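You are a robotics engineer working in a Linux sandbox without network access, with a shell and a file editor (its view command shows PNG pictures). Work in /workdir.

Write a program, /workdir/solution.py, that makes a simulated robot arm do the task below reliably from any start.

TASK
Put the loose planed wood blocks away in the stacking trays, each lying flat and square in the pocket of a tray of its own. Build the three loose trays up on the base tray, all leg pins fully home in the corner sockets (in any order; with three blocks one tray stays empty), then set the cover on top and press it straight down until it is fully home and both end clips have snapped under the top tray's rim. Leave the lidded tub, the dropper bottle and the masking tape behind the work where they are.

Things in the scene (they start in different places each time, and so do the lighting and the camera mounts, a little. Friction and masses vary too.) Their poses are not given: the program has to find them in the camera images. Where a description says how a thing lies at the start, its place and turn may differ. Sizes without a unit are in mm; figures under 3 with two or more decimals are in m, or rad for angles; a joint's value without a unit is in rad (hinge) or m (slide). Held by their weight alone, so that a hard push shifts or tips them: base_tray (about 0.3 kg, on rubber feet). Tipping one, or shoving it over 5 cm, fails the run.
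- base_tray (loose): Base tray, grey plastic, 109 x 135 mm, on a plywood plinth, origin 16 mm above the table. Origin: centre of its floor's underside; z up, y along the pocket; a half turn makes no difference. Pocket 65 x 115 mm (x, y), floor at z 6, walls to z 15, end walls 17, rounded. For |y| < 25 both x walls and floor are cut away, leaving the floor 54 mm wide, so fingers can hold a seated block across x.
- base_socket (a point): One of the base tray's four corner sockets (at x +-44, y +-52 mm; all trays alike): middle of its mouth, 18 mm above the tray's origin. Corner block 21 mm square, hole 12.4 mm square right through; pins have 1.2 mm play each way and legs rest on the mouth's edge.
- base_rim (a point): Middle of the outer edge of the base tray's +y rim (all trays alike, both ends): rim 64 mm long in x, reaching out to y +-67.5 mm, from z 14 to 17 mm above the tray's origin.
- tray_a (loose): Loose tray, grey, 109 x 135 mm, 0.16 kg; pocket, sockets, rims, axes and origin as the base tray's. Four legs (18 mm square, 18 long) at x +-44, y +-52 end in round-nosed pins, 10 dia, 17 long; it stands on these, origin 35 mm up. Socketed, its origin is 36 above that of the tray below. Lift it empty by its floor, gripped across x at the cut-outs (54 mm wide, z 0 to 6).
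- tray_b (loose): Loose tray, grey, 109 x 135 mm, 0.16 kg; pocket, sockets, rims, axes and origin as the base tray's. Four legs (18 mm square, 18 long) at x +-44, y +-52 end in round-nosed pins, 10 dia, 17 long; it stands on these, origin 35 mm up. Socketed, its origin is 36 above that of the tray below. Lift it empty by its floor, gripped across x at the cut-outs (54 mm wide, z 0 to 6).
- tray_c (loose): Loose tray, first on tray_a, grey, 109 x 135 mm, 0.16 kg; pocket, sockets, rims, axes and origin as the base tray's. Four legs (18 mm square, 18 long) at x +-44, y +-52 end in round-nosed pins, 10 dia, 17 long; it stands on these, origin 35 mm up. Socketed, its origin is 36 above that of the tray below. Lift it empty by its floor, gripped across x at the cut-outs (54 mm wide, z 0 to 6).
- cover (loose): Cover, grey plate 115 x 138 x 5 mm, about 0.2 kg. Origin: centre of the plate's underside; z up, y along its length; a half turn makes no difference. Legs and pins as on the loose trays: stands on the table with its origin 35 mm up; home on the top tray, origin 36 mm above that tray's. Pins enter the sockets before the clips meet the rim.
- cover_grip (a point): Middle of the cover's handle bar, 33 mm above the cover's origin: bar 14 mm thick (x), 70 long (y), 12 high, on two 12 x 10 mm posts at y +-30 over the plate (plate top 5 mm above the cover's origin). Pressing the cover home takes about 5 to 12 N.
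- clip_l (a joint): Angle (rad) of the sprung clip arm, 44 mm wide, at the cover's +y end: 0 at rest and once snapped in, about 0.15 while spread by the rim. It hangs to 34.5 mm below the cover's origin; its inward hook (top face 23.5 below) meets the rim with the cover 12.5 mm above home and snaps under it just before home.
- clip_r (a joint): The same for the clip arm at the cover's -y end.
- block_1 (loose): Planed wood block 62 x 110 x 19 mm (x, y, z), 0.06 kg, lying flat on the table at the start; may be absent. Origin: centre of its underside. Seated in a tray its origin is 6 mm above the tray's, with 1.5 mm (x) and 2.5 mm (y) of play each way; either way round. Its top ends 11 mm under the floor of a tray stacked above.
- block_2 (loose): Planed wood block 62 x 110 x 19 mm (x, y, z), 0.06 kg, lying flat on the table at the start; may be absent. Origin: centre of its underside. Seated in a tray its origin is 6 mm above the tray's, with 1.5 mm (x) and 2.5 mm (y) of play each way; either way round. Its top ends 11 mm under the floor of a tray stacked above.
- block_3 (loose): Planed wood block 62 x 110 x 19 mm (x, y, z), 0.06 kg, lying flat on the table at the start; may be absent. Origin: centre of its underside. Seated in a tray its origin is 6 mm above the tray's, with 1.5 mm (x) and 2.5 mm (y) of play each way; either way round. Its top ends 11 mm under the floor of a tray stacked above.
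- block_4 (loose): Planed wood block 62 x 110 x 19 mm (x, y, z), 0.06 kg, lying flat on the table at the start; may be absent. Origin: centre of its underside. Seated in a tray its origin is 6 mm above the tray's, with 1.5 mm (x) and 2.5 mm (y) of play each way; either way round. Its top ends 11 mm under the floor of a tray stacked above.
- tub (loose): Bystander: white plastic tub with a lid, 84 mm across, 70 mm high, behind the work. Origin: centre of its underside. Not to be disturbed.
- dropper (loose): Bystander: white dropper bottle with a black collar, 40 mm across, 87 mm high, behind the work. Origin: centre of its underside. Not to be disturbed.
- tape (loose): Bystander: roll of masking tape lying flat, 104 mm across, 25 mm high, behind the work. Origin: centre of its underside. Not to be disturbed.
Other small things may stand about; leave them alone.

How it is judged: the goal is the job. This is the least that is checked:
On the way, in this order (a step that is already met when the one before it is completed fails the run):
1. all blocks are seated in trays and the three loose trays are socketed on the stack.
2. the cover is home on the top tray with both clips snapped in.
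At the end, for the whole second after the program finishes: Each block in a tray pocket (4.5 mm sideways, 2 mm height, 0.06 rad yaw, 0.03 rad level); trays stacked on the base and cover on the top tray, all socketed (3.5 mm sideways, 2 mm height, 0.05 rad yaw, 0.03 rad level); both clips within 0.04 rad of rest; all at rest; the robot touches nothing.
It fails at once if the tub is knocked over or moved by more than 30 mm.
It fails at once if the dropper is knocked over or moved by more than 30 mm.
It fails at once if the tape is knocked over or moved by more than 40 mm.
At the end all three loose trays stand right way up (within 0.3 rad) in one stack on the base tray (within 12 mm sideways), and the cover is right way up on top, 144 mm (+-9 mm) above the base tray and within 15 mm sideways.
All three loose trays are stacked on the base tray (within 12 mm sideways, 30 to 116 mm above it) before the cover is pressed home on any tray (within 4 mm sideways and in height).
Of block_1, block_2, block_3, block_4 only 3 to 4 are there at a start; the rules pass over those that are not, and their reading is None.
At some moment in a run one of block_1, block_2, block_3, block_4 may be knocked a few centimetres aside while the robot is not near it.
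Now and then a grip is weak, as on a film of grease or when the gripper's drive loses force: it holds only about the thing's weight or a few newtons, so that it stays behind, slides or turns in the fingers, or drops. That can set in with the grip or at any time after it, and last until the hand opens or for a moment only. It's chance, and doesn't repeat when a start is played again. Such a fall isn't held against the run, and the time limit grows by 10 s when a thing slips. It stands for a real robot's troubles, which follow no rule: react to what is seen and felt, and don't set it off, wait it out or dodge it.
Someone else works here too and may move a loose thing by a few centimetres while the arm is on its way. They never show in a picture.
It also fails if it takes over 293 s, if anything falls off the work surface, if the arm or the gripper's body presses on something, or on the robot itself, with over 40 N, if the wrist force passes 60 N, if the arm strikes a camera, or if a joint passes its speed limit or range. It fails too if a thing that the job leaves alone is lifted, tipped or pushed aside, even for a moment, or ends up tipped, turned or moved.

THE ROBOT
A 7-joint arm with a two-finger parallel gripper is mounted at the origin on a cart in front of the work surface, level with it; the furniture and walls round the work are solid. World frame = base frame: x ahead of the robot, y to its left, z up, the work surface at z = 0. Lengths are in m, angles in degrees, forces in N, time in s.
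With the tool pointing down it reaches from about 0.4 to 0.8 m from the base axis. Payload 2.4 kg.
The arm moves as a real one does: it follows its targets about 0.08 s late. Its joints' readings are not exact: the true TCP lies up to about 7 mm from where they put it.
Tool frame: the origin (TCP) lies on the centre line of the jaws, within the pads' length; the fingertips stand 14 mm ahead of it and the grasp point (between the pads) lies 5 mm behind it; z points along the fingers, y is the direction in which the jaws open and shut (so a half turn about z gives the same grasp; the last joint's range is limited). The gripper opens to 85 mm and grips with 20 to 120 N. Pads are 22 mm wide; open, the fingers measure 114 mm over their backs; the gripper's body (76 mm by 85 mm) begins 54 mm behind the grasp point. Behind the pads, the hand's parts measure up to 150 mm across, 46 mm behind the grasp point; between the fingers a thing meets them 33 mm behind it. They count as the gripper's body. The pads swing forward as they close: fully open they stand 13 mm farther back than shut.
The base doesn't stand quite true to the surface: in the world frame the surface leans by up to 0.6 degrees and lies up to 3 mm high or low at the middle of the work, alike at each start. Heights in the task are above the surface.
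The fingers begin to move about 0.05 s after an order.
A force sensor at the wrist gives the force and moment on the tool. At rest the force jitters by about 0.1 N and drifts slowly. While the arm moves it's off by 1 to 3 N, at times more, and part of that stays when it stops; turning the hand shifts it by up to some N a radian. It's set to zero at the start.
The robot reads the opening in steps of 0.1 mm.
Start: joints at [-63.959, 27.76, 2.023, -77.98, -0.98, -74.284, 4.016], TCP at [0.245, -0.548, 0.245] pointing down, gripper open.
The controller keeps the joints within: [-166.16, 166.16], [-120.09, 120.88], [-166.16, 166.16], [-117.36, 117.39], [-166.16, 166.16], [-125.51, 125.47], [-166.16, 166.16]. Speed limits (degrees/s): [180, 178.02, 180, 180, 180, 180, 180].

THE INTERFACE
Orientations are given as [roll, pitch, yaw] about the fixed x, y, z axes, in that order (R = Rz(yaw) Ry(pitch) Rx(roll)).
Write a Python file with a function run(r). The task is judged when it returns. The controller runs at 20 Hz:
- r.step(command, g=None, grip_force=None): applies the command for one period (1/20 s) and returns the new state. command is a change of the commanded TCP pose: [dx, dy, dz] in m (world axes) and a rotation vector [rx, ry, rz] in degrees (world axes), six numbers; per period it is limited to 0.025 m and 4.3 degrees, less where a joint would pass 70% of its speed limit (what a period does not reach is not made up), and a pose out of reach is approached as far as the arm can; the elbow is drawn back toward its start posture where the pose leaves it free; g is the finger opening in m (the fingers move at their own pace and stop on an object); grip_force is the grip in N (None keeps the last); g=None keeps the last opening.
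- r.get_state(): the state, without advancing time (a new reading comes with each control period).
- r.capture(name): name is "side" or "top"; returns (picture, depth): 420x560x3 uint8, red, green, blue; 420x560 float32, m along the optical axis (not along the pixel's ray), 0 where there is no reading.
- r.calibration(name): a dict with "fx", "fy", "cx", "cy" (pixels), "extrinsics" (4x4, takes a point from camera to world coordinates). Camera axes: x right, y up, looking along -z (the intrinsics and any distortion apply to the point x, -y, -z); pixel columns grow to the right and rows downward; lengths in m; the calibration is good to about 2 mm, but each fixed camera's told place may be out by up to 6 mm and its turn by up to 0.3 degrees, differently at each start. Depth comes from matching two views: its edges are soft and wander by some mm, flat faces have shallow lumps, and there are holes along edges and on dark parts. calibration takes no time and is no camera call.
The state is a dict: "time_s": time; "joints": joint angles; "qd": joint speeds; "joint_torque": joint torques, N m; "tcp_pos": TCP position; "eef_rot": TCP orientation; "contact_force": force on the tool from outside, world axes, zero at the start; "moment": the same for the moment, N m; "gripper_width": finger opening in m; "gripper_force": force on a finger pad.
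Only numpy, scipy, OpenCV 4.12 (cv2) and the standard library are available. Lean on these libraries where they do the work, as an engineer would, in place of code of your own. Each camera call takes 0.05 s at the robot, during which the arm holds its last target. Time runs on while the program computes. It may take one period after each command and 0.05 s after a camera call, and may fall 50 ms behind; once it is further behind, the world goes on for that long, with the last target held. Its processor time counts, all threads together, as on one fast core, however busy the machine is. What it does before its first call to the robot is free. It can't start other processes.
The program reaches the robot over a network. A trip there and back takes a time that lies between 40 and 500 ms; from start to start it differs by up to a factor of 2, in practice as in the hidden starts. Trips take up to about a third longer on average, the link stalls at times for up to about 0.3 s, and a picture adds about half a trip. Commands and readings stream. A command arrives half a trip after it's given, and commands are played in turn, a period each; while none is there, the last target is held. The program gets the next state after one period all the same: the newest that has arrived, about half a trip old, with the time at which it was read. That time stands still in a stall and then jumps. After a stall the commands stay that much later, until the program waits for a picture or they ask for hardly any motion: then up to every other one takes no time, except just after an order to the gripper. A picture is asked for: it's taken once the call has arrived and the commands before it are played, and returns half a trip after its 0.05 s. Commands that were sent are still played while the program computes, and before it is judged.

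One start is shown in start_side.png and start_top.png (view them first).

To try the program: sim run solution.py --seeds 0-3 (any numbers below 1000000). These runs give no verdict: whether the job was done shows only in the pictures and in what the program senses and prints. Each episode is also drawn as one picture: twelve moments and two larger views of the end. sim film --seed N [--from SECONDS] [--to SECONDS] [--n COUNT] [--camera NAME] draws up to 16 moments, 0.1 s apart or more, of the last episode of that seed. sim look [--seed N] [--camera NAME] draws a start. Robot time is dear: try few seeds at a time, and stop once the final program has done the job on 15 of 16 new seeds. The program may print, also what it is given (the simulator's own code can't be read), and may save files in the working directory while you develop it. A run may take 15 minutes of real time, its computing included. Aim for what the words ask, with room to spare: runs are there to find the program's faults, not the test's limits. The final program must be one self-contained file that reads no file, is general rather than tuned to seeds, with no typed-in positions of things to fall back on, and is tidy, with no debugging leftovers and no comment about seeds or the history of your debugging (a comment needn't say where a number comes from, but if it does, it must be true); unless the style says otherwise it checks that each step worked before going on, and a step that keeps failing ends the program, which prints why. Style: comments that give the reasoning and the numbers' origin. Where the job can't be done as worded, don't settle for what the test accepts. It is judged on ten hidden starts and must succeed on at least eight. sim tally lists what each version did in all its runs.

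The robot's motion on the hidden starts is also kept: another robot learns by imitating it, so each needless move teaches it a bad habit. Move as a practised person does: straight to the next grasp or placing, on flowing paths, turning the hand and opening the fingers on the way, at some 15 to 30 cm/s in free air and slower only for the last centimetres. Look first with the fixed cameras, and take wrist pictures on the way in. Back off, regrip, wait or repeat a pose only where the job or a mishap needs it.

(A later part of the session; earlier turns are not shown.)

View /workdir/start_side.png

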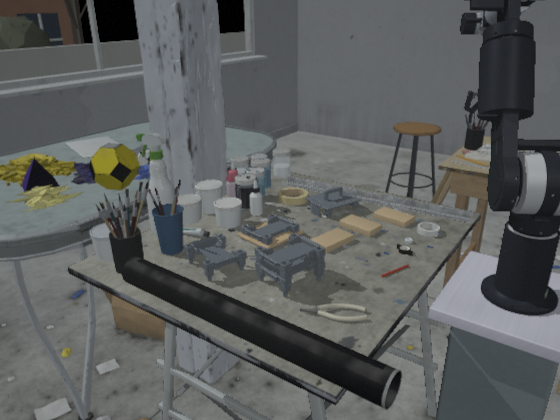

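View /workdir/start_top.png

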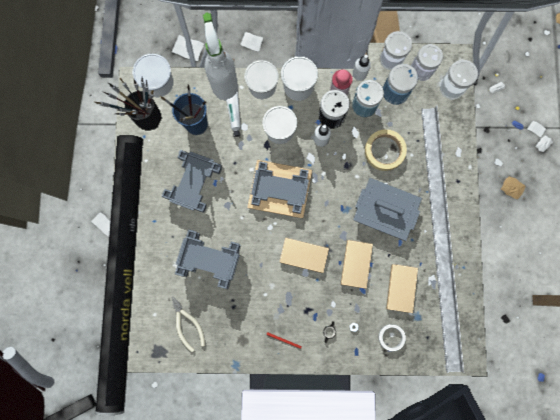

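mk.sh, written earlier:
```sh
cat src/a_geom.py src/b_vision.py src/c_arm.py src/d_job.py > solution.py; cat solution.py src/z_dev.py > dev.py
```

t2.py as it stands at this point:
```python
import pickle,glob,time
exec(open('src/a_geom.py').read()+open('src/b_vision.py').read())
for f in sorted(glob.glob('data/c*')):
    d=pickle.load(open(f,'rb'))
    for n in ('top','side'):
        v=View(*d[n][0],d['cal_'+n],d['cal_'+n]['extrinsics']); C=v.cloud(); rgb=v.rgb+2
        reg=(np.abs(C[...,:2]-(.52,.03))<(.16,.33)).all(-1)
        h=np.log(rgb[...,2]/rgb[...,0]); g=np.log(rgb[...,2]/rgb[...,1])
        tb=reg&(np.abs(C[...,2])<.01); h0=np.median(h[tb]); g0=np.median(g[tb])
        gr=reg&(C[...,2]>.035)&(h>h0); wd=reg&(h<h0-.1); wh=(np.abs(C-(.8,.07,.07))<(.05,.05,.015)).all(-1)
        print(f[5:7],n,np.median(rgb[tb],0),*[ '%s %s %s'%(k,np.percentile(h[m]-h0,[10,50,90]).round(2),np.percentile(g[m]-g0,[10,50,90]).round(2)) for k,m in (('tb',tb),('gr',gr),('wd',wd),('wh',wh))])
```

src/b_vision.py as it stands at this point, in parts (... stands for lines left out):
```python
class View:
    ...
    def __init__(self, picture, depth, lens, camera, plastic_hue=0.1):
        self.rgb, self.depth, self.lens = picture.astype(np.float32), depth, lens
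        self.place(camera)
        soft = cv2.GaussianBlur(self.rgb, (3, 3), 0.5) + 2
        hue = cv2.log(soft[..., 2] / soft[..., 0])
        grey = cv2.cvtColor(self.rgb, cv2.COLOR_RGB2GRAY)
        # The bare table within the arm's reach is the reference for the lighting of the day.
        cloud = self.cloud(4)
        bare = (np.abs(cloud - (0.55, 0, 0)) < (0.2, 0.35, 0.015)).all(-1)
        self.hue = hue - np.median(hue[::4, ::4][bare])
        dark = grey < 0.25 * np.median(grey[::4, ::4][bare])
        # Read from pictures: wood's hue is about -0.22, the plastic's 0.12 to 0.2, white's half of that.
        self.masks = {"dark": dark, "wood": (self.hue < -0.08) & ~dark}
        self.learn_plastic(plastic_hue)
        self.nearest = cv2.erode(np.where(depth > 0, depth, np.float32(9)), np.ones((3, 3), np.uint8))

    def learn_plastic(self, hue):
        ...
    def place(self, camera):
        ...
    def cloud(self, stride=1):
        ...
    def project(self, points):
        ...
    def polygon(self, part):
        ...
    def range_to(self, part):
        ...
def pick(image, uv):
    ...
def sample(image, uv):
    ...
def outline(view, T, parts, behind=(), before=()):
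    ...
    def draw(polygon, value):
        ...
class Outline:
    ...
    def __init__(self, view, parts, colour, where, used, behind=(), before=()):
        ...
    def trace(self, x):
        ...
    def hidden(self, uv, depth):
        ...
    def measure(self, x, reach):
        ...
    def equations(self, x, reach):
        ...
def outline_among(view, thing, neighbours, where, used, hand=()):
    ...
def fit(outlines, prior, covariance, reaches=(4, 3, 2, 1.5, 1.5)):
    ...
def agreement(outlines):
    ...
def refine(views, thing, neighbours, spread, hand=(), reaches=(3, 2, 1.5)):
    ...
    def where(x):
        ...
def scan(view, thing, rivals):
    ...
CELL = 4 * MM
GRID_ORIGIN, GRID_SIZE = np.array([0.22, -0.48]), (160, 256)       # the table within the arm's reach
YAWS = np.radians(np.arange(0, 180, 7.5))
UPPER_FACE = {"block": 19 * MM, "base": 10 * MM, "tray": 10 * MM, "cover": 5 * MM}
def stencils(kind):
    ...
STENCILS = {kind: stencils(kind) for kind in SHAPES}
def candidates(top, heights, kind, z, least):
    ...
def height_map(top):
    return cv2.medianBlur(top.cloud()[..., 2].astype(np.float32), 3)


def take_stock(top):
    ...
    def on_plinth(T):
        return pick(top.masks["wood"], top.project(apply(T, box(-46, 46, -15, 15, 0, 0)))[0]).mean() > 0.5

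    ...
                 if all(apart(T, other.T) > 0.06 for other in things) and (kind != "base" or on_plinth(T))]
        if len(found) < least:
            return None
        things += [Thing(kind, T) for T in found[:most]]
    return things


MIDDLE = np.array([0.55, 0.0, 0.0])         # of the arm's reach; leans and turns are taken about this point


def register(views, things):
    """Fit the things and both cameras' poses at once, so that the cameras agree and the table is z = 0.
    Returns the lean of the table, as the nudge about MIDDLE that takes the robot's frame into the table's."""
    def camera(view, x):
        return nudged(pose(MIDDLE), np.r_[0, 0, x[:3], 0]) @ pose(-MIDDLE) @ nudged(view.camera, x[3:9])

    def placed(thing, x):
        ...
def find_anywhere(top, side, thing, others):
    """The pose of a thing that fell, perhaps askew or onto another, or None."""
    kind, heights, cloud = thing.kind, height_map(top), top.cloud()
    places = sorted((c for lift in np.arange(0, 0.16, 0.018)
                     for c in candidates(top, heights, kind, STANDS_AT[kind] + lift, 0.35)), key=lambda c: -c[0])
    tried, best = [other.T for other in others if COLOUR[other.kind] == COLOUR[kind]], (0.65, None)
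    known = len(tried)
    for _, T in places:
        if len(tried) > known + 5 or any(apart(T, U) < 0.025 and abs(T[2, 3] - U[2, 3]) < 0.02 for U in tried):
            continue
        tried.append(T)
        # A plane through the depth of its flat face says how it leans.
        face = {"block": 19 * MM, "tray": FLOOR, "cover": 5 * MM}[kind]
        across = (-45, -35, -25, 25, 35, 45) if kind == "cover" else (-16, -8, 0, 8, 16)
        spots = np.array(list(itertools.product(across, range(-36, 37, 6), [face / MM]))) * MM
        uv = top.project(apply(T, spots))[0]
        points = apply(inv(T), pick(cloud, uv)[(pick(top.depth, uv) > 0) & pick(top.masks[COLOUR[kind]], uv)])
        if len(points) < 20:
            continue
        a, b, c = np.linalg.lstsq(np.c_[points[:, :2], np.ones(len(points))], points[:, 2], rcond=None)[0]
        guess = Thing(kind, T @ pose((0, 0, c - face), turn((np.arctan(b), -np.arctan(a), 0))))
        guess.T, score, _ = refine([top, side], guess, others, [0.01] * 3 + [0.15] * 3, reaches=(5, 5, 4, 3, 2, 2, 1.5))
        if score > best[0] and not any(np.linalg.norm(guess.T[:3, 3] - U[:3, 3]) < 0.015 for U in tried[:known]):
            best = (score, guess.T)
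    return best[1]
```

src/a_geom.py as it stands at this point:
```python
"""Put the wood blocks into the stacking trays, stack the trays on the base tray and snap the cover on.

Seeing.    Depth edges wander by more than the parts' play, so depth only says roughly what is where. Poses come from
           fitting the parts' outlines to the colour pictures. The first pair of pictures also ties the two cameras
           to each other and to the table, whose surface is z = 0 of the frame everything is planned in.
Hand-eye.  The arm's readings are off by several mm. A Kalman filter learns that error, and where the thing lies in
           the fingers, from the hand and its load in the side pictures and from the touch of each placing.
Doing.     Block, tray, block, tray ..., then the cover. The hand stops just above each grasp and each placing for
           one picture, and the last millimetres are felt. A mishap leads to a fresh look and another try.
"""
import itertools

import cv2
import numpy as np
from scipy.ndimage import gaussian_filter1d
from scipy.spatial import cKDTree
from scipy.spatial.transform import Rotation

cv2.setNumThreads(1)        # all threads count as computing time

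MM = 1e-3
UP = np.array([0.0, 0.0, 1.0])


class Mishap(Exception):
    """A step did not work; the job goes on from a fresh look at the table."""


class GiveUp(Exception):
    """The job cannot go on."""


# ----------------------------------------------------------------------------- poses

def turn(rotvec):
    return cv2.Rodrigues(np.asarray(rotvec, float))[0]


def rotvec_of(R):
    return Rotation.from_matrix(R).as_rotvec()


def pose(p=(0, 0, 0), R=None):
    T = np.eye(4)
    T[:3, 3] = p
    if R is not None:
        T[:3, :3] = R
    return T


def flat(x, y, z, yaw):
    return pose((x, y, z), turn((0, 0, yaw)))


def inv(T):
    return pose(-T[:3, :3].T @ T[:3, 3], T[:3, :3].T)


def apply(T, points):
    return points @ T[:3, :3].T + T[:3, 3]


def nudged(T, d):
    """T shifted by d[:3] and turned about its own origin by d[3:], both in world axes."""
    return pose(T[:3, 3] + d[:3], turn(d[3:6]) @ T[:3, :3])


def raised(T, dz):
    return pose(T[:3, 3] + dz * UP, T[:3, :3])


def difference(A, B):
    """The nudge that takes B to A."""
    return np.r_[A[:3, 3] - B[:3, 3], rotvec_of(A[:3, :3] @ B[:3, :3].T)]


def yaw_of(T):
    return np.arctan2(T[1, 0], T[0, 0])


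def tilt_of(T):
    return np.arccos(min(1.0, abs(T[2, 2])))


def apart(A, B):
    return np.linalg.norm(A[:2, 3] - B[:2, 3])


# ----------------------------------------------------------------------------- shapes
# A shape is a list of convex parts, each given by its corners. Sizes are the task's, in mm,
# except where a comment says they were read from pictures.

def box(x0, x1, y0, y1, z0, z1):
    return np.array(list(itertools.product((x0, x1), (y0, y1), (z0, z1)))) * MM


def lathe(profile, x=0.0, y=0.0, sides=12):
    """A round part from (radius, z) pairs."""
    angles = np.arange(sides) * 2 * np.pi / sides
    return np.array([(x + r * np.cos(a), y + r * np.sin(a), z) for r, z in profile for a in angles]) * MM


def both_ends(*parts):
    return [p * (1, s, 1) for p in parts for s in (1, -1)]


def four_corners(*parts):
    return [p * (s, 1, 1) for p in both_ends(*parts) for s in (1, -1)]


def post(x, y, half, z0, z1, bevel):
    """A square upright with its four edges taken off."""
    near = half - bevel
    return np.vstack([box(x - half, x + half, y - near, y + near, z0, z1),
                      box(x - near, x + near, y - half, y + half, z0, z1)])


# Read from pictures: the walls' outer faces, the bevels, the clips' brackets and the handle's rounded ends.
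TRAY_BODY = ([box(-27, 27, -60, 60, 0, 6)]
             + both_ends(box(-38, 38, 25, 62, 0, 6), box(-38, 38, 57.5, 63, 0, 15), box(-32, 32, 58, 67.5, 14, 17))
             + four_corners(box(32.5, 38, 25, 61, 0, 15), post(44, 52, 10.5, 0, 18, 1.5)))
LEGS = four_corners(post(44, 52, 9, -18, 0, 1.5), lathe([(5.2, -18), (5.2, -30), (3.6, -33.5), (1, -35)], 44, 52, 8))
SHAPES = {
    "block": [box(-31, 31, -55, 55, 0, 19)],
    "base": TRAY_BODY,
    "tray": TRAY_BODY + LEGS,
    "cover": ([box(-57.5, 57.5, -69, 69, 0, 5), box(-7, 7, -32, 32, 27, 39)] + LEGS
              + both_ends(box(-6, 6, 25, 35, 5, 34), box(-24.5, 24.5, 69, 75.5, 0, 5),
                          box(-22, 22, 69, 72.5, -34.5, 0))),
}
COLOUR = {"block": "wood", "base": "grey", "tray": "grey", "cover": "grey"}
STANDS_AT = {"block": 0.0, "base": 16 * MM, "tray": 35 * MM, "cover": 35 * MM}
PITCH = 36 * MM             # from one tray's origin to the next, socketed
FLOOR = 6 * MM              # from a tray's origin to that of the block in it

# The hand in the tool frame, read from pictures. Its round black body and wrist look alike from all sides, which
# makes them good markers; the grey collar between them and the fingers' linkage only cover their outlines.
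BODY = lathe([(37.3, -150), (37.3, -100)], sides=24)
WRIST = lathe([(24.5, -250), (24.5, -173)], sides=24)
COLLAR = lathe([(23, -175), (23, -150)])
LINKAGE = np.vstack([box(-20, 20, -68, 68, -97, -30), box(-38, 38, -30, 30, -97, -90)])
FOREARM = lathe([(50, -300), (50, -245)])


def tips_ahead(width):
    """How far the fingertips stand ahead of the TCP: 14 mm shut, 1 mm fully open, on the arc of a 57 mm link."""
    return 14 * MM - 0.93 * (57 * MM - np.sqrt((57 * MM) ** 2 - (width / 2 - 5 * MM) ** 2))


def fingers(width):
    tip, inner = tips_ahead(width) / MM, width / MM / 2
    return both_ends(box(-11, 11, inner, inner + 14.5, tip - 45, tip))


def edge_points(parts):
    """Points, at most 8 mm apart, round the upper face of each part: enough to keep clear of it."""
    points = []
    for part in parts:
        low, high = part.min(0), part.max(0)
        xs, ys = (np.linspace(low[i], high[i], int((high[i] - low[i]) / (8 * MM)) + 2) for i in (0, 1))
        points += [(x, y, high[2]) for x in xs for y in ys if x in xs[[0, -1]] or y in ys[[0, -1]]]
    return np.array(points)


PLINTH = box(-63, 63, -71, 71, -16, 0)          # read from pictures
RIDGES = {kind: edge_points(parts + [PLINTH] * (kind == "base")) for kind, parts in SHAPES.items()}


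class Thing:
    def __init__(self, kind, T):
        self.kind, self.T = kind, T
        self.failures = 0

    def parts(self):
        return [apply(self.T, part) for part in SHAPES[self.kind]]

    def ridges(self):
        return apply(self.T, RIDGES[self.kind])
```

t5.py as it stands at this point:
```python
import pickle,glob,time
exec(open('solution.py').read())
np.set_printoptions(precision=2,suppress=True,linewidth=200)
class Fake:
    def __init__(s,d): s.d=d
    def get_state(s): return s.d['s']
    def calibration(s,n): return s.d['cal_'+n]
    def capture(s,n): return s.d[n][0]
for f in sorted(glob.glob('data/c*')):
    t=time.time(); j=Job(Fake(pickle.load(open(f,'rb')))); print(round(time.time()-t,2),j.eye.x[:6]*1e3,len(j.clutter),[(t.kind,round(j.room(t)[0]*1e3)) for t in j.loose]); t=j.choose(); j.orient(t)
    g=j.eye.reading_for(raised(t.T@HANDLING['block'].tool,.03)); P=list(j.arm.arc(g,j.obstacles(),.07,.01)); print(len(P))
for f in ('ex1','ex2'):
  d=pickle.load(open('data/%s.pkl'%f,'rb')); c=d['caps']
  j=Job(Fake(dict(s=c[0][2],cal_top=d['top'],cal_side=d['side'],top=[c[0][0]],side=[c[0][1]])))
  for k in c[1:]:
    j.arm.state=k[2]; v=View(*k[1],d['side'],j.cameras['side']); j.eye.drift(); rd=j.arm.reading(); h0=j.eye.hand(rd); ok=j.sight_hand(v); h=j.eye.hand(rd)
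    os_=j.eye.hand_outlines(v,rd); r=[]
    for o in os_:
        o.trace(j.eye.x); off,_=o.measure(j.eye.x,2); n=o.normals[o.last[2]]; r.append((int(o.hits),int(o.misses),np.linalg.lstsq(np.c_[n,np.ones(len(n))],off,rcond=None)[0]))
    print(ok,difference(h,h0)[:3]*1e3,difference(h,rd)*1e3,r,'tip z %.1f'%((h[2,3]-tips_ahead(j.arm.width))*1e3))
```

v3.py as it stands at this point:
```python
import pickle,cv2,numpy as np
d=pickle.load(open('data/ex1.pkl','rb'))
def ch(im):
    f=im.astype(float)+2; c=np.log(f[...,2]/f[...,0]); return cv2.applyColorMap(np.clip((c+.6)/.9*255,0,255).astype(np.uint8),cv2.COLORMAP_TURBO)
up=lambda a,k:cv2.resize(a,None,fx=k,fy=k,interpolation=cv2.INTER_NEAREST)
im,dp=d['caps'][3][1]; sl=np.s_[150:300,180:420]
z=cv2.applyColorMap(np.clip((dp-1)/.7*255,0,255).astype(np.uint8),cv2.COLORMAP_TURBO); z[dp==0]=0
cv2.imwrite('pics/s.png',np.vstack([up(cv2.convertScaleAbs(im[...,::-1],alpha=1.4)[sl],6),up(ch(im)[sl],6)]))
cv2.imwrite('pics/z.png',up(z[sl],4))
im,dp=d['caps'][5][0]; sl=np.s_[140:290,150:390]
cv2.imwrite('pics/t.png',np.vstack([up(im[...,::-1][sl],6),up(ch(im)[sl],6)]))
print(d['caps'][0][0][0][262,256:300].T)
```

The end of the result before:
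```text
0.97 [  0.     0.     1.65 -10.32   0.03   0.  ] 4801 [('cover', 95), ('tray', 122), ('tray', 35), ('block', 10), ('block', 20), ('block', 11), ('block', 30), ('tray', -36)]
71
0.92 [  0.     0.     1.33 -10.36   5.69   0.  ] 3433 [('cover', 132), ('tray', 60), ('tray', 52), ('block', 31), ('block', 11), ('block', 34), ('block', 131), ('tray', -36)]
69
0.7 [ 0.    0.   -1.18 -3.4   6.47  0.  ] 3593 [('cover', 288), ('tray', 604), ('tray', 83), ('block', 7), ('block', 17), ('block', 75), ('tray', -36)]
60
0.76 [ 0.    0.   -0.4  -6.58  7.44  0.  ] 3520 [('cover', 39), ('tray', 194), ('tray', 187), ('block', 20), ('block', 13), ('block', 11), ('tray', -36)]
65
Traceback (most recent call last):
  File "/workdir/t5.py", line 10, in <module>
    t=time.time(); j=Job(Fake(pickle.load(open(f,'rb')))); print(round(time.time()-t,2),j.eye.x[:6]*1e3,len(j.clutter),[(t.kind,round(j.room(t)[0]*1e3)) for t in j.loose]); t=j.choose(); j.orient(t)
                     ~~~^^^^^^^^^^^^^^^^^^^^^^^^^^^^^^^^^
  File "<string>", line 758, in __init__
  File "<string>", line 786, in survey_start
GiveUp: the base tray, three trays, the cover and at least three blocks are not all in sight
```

```bash
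cd /workdir; cat > t6.py <<'E'
import pickle,glob,time
exec(open('solution.py').read())
np.set_printoptions(precision=2,suppress=True,linewidth=200)
for f in sorted(glob.glob('data/c*')):
    d=pickle.load(open(f,'rb')); top=View(*d['top'][0],d['cal_top'],d['cal_top']['extrinsics']); H=height_map(top); print(f)
    for k,z in (('base',.016),('tray',.035),('tray',.071),('cover',.035),('block',0)):
        c=candidates(top,H,k,z,.45)
        print(' ',k,z,[(round(float(s),2),(T[:2,3]*1e3).round().tolist()) for s,T in c], pick(top.hue, top.project(apply(c[0][1], box(-46, 46, -15, 15, 0, 0)))[0])[::2])
E
python3 t6.py
```

```text
data/c0_888.pkl
  base 0.016 [(0.87, [604.0, 64.0]), (0.65, [628.0, -132.0])] [-0.18 -0.21 -0.29 -0.27]
  tray 0.035 [(0.89, [624.0, -128.0]), (0.77, [600.0, 64.0]), (0.52, [576.0, 284.0]), (0.46, [632.0, 276.0])] [-0.01 -0.01  0.    0.08]
  tray 0.071 [(0.86, [428.0, 288.0])] [ 0.    0.01 -0.01 -0.  ]
  cover 0.035 [(0.82, [600.0, 304.0]), (0.66, [628.0, -128.0]), (0.57, [604.0, 60.0])] [0.19 0.21 0.2  0.21]
  block 0 [(0.91, [416.0, 24.0]), (0.87, [416.0, -228.0]), (0.86, [432.0, 148.0]), (0.84, [452.0, -112.0]), (0.46, [556.0, 64.0])] [ 0.01 -0.   -0.   -0.01]
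data/c1_889.pkl
  base 0.016 [(0.87, [632.0, 56.0]), (0.66, [488.0, 328.0]), (0.5, [572.0, -168.0]), (0.49, [628.0, -132.0]), (0.48, [580.0, -104.0])] [-0.23 -0.24 -0.26 -0.29]
  tray 0.035 [(0.88, [488.0, 324.0]), (0.56, [628.0, 56.0]), (0.55, [596.0, -144.0])] [ 0.01 -0.    0.01  0.  ]
  tray 0.071 [(0.88, [672.0, 236.0])] [ 0.   -0.    0.01 -0.  ]
  cover 0.035 [(0.89, [596.0, -144.0]), (0.65, [488.0, 324.0]), (0.53, [632.0, 60.0])] [0.19 0.19 0.19 0.19]
  block 0 [(0.91, [452.0, 116.0]), (0.9, [372.0, -228.0]), (0.89, [444.0, -4.0]), (0.87, [496.0, -228.0])] [-0.  0. -0. -0.]
data/c2_890.pkl
  base 0.016 [(0.85, [624.0, 0.0]), (0.61, [656.0, 204.0]), (0.46, [456.0, 264.0]), (0.45, [424.0, 312.0])] [-0.32 -0.33 -0.33 -0.34]
  tray 0.035 [(0.84, [652.0, 200.0]), (0.75, [620.0, 0.0]), (0.52, [428.0, 304.0]), (0.5, [484.0, 312.0]), (0.45, [464.0, 260.0])] [0.   0.   0.   0.01]
  tray 0.071 [(0.87, [612.0, -220.0])] [ 0.04 -0.   -0.01 -0.  ]
  cover 0.035 [(0.86, [456.0, 308.0]), (0.66, [652.0, 204.0]), (0.57, [620.0, 0.0])] [0.15 0.15 0.16 0.16]
  block 0 [(0.89, [428.0, 120.0]), (0.89, [436.0, -20.0]), (0.88, [452.0, -184.0])] [ 0.01  0.    0.   -0.  ]
data/c3_892.pkl
  base 0.016 [(0.86, [648.0, 32.0]), (0.59, [584.0, -160.0])] [-0.18 -0.17 -0.17 -0.15]
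  tray 0.035 [(0.89, [580.0, -156.0]), (0.83, [644.0, 36.0]), (0.53, [412.0, 220.0]), (0.5, [468.0, 200.0]), (0.46, [456.0, 256.0])] [-0.01  0.01 -0.    0.  ]
  tray 0.071 [(0.81, [608.0, 212.0])] [ 0.   -0.02  0.    0.01]
  cover 0.035 [(0.86, [440.0, 212.0]), (0.65, [580.0, -156.0]), (0.56, [644.0, 32.0])] [0.15 0.14 0.15 0.14]
  block 0 [(0.89, [468.0, 44.0]), (0.88, [428.0, -132.0]), (0.86, [444.0, -232.0])] [-0.01  0.   -0.    0.  ]
data/c4_922.pkl
  base 0.016 [(0.87, [628.0, 76.0]), (0.86, [612.0, -164.0]), (0.5, [636.0, 236.0]), (0.5, [604.0, 292.0]), (0.47, [672.0, 280.0])] [-0.07 -0.07 -0.16 -0.16]
  tray 0.035 [(0.87, [608.0, -164.0]), (0.53, [632.0, 276.0])] [-0.01  0.    0.   -0.  ]
  tray 0.071 [(0.8, [452.0, 240.0])] [ 0.  0. -0.  0.]
  cover 0.035 [(0.89, [632.0, 280.0]), (0.62, [608.0, -164.0])] [0.19 0.19 0.19 0.19]
  block 0 [(0.9, [440.0, 112.0]), (0.9, [416.0, -128.0]), (0.9, [428.0, -8.0]), (0.9, [496.0, -228.0])] [-0.01 -0.   -0.01 -0.  ]
data/c5_923.pkl
  base 0.016 [(0.9, [604.0, 16.0]), (0.8, [660.0, 196.0]), (0.5, [472.0, 280.0]), (0.47, [532.0, 264.0]), (0.45, [512.0, 320.0]), (0.45, [492.0, 224.0])] [-0.15 -0.15 -0.16 -0.14]
  tray 0.035 [(0.89, [656.0, 196.0]), (0.57, [500.0, 268.0]), (0.48, [600.0, 16.0])] [ 0.   -0.01  0.   -0.  ]
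  tray 0.071 [(0.84, [532.0, -136.0])] [ 0.01 -0.    0.07 -0.01]
  cover 0.035 [(0.89, [500.0, 268.0]), (0.63, [660.0, 196.0]), (0.46, [600.0, 16.0])] [0.16 0.16 0.15 0.15]
  block 0 [(0.89, [420.0, -12.0]), (0.89, [400.0, 156.0]), (0.88, [464.0, -240.0])] [-0. -0. -0. -0.]
```

```bash
cd /workdir; python3 - <<'E'
s=open('src/b_vision.py').read()
s=s.replace("(0.2, 0.35, 0.015)","(0.2, 0.35, 0.025)").replace("self.hue < -0.08","self.hue < -0.06")
s=s.replace("wood's hue is about -0.22, the plastic's 0.12 to 0.2, white's half of that.","wood's hue is -0.1 (in glare) to -0.35, the plastic's 0.12 to 0.2, white's half that.")
s=s.replace('''pick(top.masks["wood"], top.project(apply(T, box(-46, 46, -15, 15, 0, 0)))[0]).mean() > 0.5''','''np.median(pick(top.hue, top.project(apply(T, box(-46, 46, -15, 15, 0, 0)))[0])) < -0.035''')
s=s.replace('''    return cv2.medianBlur(top.cloud()[..., 2].astype(np.float32), 3)
''','''    """Heights by depth. The depth itself is off by several mm, so they are taken above the bare table's plane."""
    cloud = top.cloud()
    sparse = cloud[::4, ::4]
    bare = sparse[(np.abs(sparse - MIDDLE) < (0.2, 0.35, 0.025)).all(-1) & (np.abs(top.hue[::4, ::4]) < 0.025)]
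    plane = np.linalg.lstsq(np.c_[bare[:, :2], np.ones(len(bare))], bare[:, 2], rcond=None)[0]
    return cv2.medianBlur((cloud[..., 2] - cloud[..., :2] @ plane[:2] - plane[2]).astype(np.float32), 3)
''')
s=s.replace('''MIDDLE = np.array([0.55, 0.0, 0.0])         # of the arm's reach; leans and turns are taken about this point


''','').replace("cloud - (0.55, 0, 0)","cloud - MIDDLE")
s=s.replace("kind, heights, cloud = thing.kind, height_map(top), top.cloud()","kind, heights, cloud = thing.kind, height_map(top), top.cloud()\n    cloud[..., 2] = heights")
open('src/b_vision.py','w').write(s)
s=open('src/a_geom.py').read()
s=s.replace("UP = np.array([0.0, 0.0, 1.0])\n","UP = np.array([0.0, 0.0, 1.0])\nMIDDLE = np.array([0.55, 0.0, 0.0])         # of the arm's reach; leans and turns are taken about this point\n")
open('src/a_geom.py','w').write(s)
E
sh mk.sh; python3 t6.py | grep -A1 base; python3 t5.py
```

```text
  base 0.016 [(0.87, [604.0, 64.0]), (0.8, [628.0, -132.0]), (0.52, [584.0, 280.0]), (0.46, [640.0, 276.0]), (0.46, [576.0, 344.0])] [-0.18 -0.2  -0.29 -0.27]
  tray 0.035 [(0.89, [624.0, -128.0]), (0.55, [600.0, 300.0]), (0.48, [604.0, 64.0])] [-0.01 -0.01  0.01  0.08]
--
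  base 0.016 [(0.87, [632.0, 56.0]), (0.78, [488.0, 328.0]), (0.49, [572.0, -164.0]), (0.49, [628.0, -132.0]), (0.48, [580.0, -104.0])] [-0.23 -0.23 -0.26 -0.29]
  tray 0.035 [(0.88, [488.0, 324.0]), (0.55, [596.0, -144.0]), (0.48, [628.0, 56.0])] [ 0.01 -0.    0.01  0.  ]
--
  base 0.016 [(0.85, [624.0, 0.0]), (0.79, [656.0, 204.0]), (0.51, [424.0, 308.0]), (0.5, [492.0, 316.0]), (0.49, [460.0, 264.0]), (0.46, [456.0, 360.0])] [-0.32 -0.33 -0.33 -0.34]
  tray 0.035 [(0.84, [652.0, 200.0]), (0.58, [620.0, 0.0]), (0.54, [456.0, 308.0])] [0.   0.   0.   0.01]
--
  base 0.016 [(0.86, [648.0, 32.0]), (0.79, [584.0, -160.0]), (0.51, [408.0, 220.0]), (0.48, [428.0, 168.0]), (0.47, [472.0, 204.0]), (0.47, [448.0, 260.0])] [-0.18 -0.17 -0.17 -0.15]
  tray 0.035 [(0.89, [580.0, -156.0]), (0.56, [644.0, 32.0]), (0.52, [412.0, 220.0]), (0.49, [464.0, 200.0])] [-0.01  0.01 -0.    0.  ]
--
  base 0.016 [(0.87, [628.0, 76.0]), (0.82, [612.0, -164.0]), (0.5, [636.0, 236.0]), (0.5, [604.0, 288.0]), (0.47, [672.0, 280.0]), (0.46, [644.0, 328.0])] [-0.07 -0.07 -0.16 -0.16]
  tray 0.035 [(0.88, [608.0, -164.0]), (0.56, [624.0, 76.0]), (0.52, [632.0, 276.0])] [-0.01  0.    0.   -0.  ]
--
  base 0.016 [(0.9, [604.0, 16.0]), (0.84, [660.0, 196.0]), (0.5, [472.0, 280.0]), (0.48, [532.0, 264.0]), (0.46, [492.0, 224.0]), (0.46, [512.0, 320.0])] [-0.15 -0.15 -0.16 -0.14]
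  tray 0.035 [(0.89, [656.0, 196.0]), (0.59, [500.0, 268.0]), (0.5, [600.0, 16.0])] [ 0.   -0.01  0.    0.  ]
0.83 [  0.     0.     1.63 -10.31  -0.22   0.  ] 3620 [('cover', 95), ('tray', 122), ('tray', 258), ('block', 10), ('block', 31), ('block', 11), ('block', 30), ('tray', -36)]
54
0.75 [  0.     0.     1.36 -10.54   5.77   0.  ] 3440 [('cover', 132), ('tray', 60), ('tray', 52), ('block', 31), ('block', 11), ('block', 34), ('block', 131), ('tray', -36)]
69
0.66 [ 0.    0.   -1.22 -3.34  6.4   0.  ] 3545 [('cover', 288), ('tray', 610), ('tray', 83), ('block', 8), ('block', 17), ('block', 75), ('tray', -36)]
60
0.79 [ 0.    0.   -0.34 -6.42  7.42  0.  ] 3369 [('cover', 39), ('tray', 204), ('tray', 187), ('block', 20), ('block', 13), ('block', 11), ('tray', -36)]
65
0.76 [ 0.    0.    2.22 -8.92  4.05  0.  ] 3520 [('cover', 93), ('tray', 185), ('tray', 124), ('block', 7), ('block', -3), ('block', 14), ('block', -11), ('tray', -36)]
52
0.82 [ 0.    0.    1.16 -8.91  3.4   0.  ] 3633 [('cover', 79), ('tray', 277), ('tray', 63), ('block', 75), ('block', 6), ('block', -11), ('tray', -36)]
60
True [-3.45 -2.37  6.31] [ -2.71  -1.12  10.78 -11.66   5.39  -0.15] [(26, 6, array([0.11, 0.6 , 0.16])), (52, 0, array([ 0.02, -0.12,  0.27]))] tip z 130.9
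True [ 0.89 -0.58  1.02] [ -1.86  -1.88  10.04 -12.11   6.98  -2.09] [(35, 1, array([ 0.  , -0.35, -0.1 ])), (56, 0, array([-0.08, -0.07,  0.37]))] tip z 110.2
True [ 1.34  0.82 -0.06] [  0.19  -0.99   8.9  -11.14   0.86  -3.01] [(29, 8, array([-0.07,  0.  , -0.1 ])), (57, 0, array([-0.08,  0.03,  0.24]))] tip z 101.7
True [0.14 0.61 0.65] [  2.11   0.46   7.75 -12.62  -0.73  -3.63] [(37, 8, array([-0.15, -0.31, -0.  ])), (64, 0, array([0.12, 0.01, 0.5 ]))] tip z 160.5
True [ 1.27 -3.12 -0.55] [  3.17  -3.29   6.63 -14.04  -1.49  -5.2 ] [(32, 9, array([ 0.  , -0.46, -0.13])), (65, 0, array([0.05, 0.09, 0.31]))] tip z 166.7
True [ 0.88 -0.62 -0.04] [  1.73  -4.53   8.43 -15.94  -1.59  -5.53] [(33, 1, array([-0.13, -0.44, -0.14])), (54, 0, array([0.04, 0.06, 0.27]))] tip z 121.2
True [ 0.35 -0.57  0.03] [  2.08  -5.11   8.46 -17.66  -2.37  -5.85] [(34, 1, array([-0.03, -0.44, -0.13])), (52, 0, array([0.04, 0.12, 0.22]))] tip z 119.6
True [-0.29 -0.19 -0.25] [  2.1   -4.47   8.25 -18.03  -3.01  -5.68] [(36, 1, array([0.01, 0.1 , 0.03])), (59, 0, array([0.02, 0.05, 0.38]))] tip z 195.2
True [ 0.12 -0.38  0.16] [  0.14  -5.52  10.13 -18.79  -4.35  -5.67] [(25, 5, array([-0.18,  0.4 , -0.27])), (50, 0, array([0.11, 0.05, 0.18]))] tip z 150.1
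True [-1.4  -4.15  6.63] [ -1.31  -4.01   9.72 -10.21   5.83   0.23] [(31, 2, array([-0.02, -0.24, -0.2 ])), (51, 0, array([-0.01, -0.08,  0.21]))] tip z 8.7
True [1.39 1.58 2.06] [ 0.06 -2.33  8.01 -9.74  4.79 -2.52] [(26, 16, array([ 0.1 ,  0.15, -0.44])), (54, 0, array([-0.09, -0.05,  0.11]))] tip z 9.9
True [ 2.48 -2.4  -0.94] [  2.57  -4.31   7.61 -11.62   5.03  -4.37] [(28, 12, array([-0.08, -0.5 , -0.17])), (56, 0, array([0.01, 0.18, 0.17]))] tip z 9.4
```

```bash
cd /workdir; cat > t7.py <<'E'
exec(open('t5.py').read().split("for f in sorted")[0])
out=[]
BODY=lathe([(37.3,-159),(37.3,-109)],sides=24); WRIST=lathe([(25.3,-255),(25.3,-182)],sides=24); COLLAR=lathe([(23,-184),(23,-159)]); LINKAGE=LINKAGE-(0,0,.006); FOREARM=FOREARM-(0,0,.005)
for f in ('ex1','ex2'):
  d=pickle.load(open('data/%s.pkl'%f,'rb')); c=d['caps']
  j=Job(Fake(dict(s=c[0][2],cal_top=d['top'],cal_side=d['side'],top=[c[0][0]],side=[c[0][1]])))
  x=j.eye.x.copy(); x[:3]=(.000,-.003,-.001); print(x[:6]*1e3)
  for k in c[1:]:
    j.arm.state=k[2]; v=View(*k[1],d['side'],j.cameras['side']); rd=j.arm.reading(); h=j.eye.hand(rd,x)
    os_=j.eye.hand_outlines(v,rd); r=[]
    for o in os_:
        o.trace(x); off,_=o.measure(x,3); n=o.normals[o.last[2]]; A=np.c_[n,np.ones(len(n))]; w=np.ones(len(n))
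        for _ in range(5): cc=np.linalg.lstsq(A*w[:,None],off*w,rcond=None)[0]; w=1/np.sqrt(1+((off-A@cc)/.4)**2)
        r.append(cc)
    print(k[2]['tcp_pos'],*r,'tip z %.1f'%((h[2,3]-tips_ahead(j.arm.width))*1e3))
    K=7; im=cv2.resize((255*(v.rgb[...,::-1]/160).clip(0,1)**.7).astype(np.uint8),None,fx=K,fy=K,interpolation=cv2.INTER_CUBIC)
    for o in os_:
        for p,g in zip(o.last[0],o.last[2]): cv2.circle(im,tuple(((p+.5)*K-.5).round().astype(int)),1,(0,255,0) if g else (0,0,255),-1)
    for p in fingers(j.arm.width): cv2.polylines(im,[((v.polygon(apply(h,p))+.5)*K-.5).round().astype(np.int32)],True,(0,255,255))
    u=(v.project(h[:3,3])[0]*K).astype(int); out.append(im[u[1]-750:u[1]+90,u[0]-220:u[0]+220])
out=[o for o in out if o.shape[:2]==(840,440)]
cv2.imwrite('pics/z.png',np.vstack([np.hstack(out[:4]),np.hstack(out[-4:])]))
E
python3 t7.py
```

View /workdir/pics/z.png

```text
[  0.    -3.    -1.   -10.22   6.05   0.  ]
[ 0.45 -0.25  0.12] [1.06 0.21 0.11] [1.07 0.42 0.02] tip z 122.3
[ 0.45 -0.1   0.1 ] [ 0.77 -0.26 -0.02] [0.65 0.05 0.07] tip z 100.8
[0.45 0.05 0.1 ] [ 0.34  0.08 -0.26] [ 0.16  0.2  -0.17] tip z 91.9
[0.45 0.28 0.16] [-0.83 -0.84  0.02] [-0.4  -0.44  0.14] tip z 149.5
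[0.62 0.25 0.16] [ 0.14 -0.46 -0.15] [ 0.16 -0.41 -0.09] tip z 156.1
[ 0.62 -0.    0.12] [ 0.29 -0.89 -0.15] [ 0.5   0.01 -0.21] tip z 111.3
[ 0.62 -0.    0.12] [ 0.39 -0.92 -0.15] [ 0.51 -0.07 -0.15] tip z 109.7
[ 0.62 -0.    0.2 ] [ 0.67 -0.45  0.06] [ 0.76 -0.02  0.05] tip z 185.5
[ 0.62 -0.22  0.14] [ 1.04 -0.2  -0.24] [ 1.38  0.08 -0.03] tip z 140.8
[  0.    -3.    -1.   -10.22   6.05   0.  ]
[ 0.45 -0.12  0.01] [ 0.72 -0.41 -0.26] [ 0.69  0.17 -0.16] tip z -0.3
[0.56 0.17 0.02] [ 0.09  0.31 -0.38] [-0.09 -0.48 -0.22] tip z -0.9
[0.37 0.22 0.01] [-0.7  -1.07 -0.21] [-0.61 -0.35 -0.23] tip z -0.4
```

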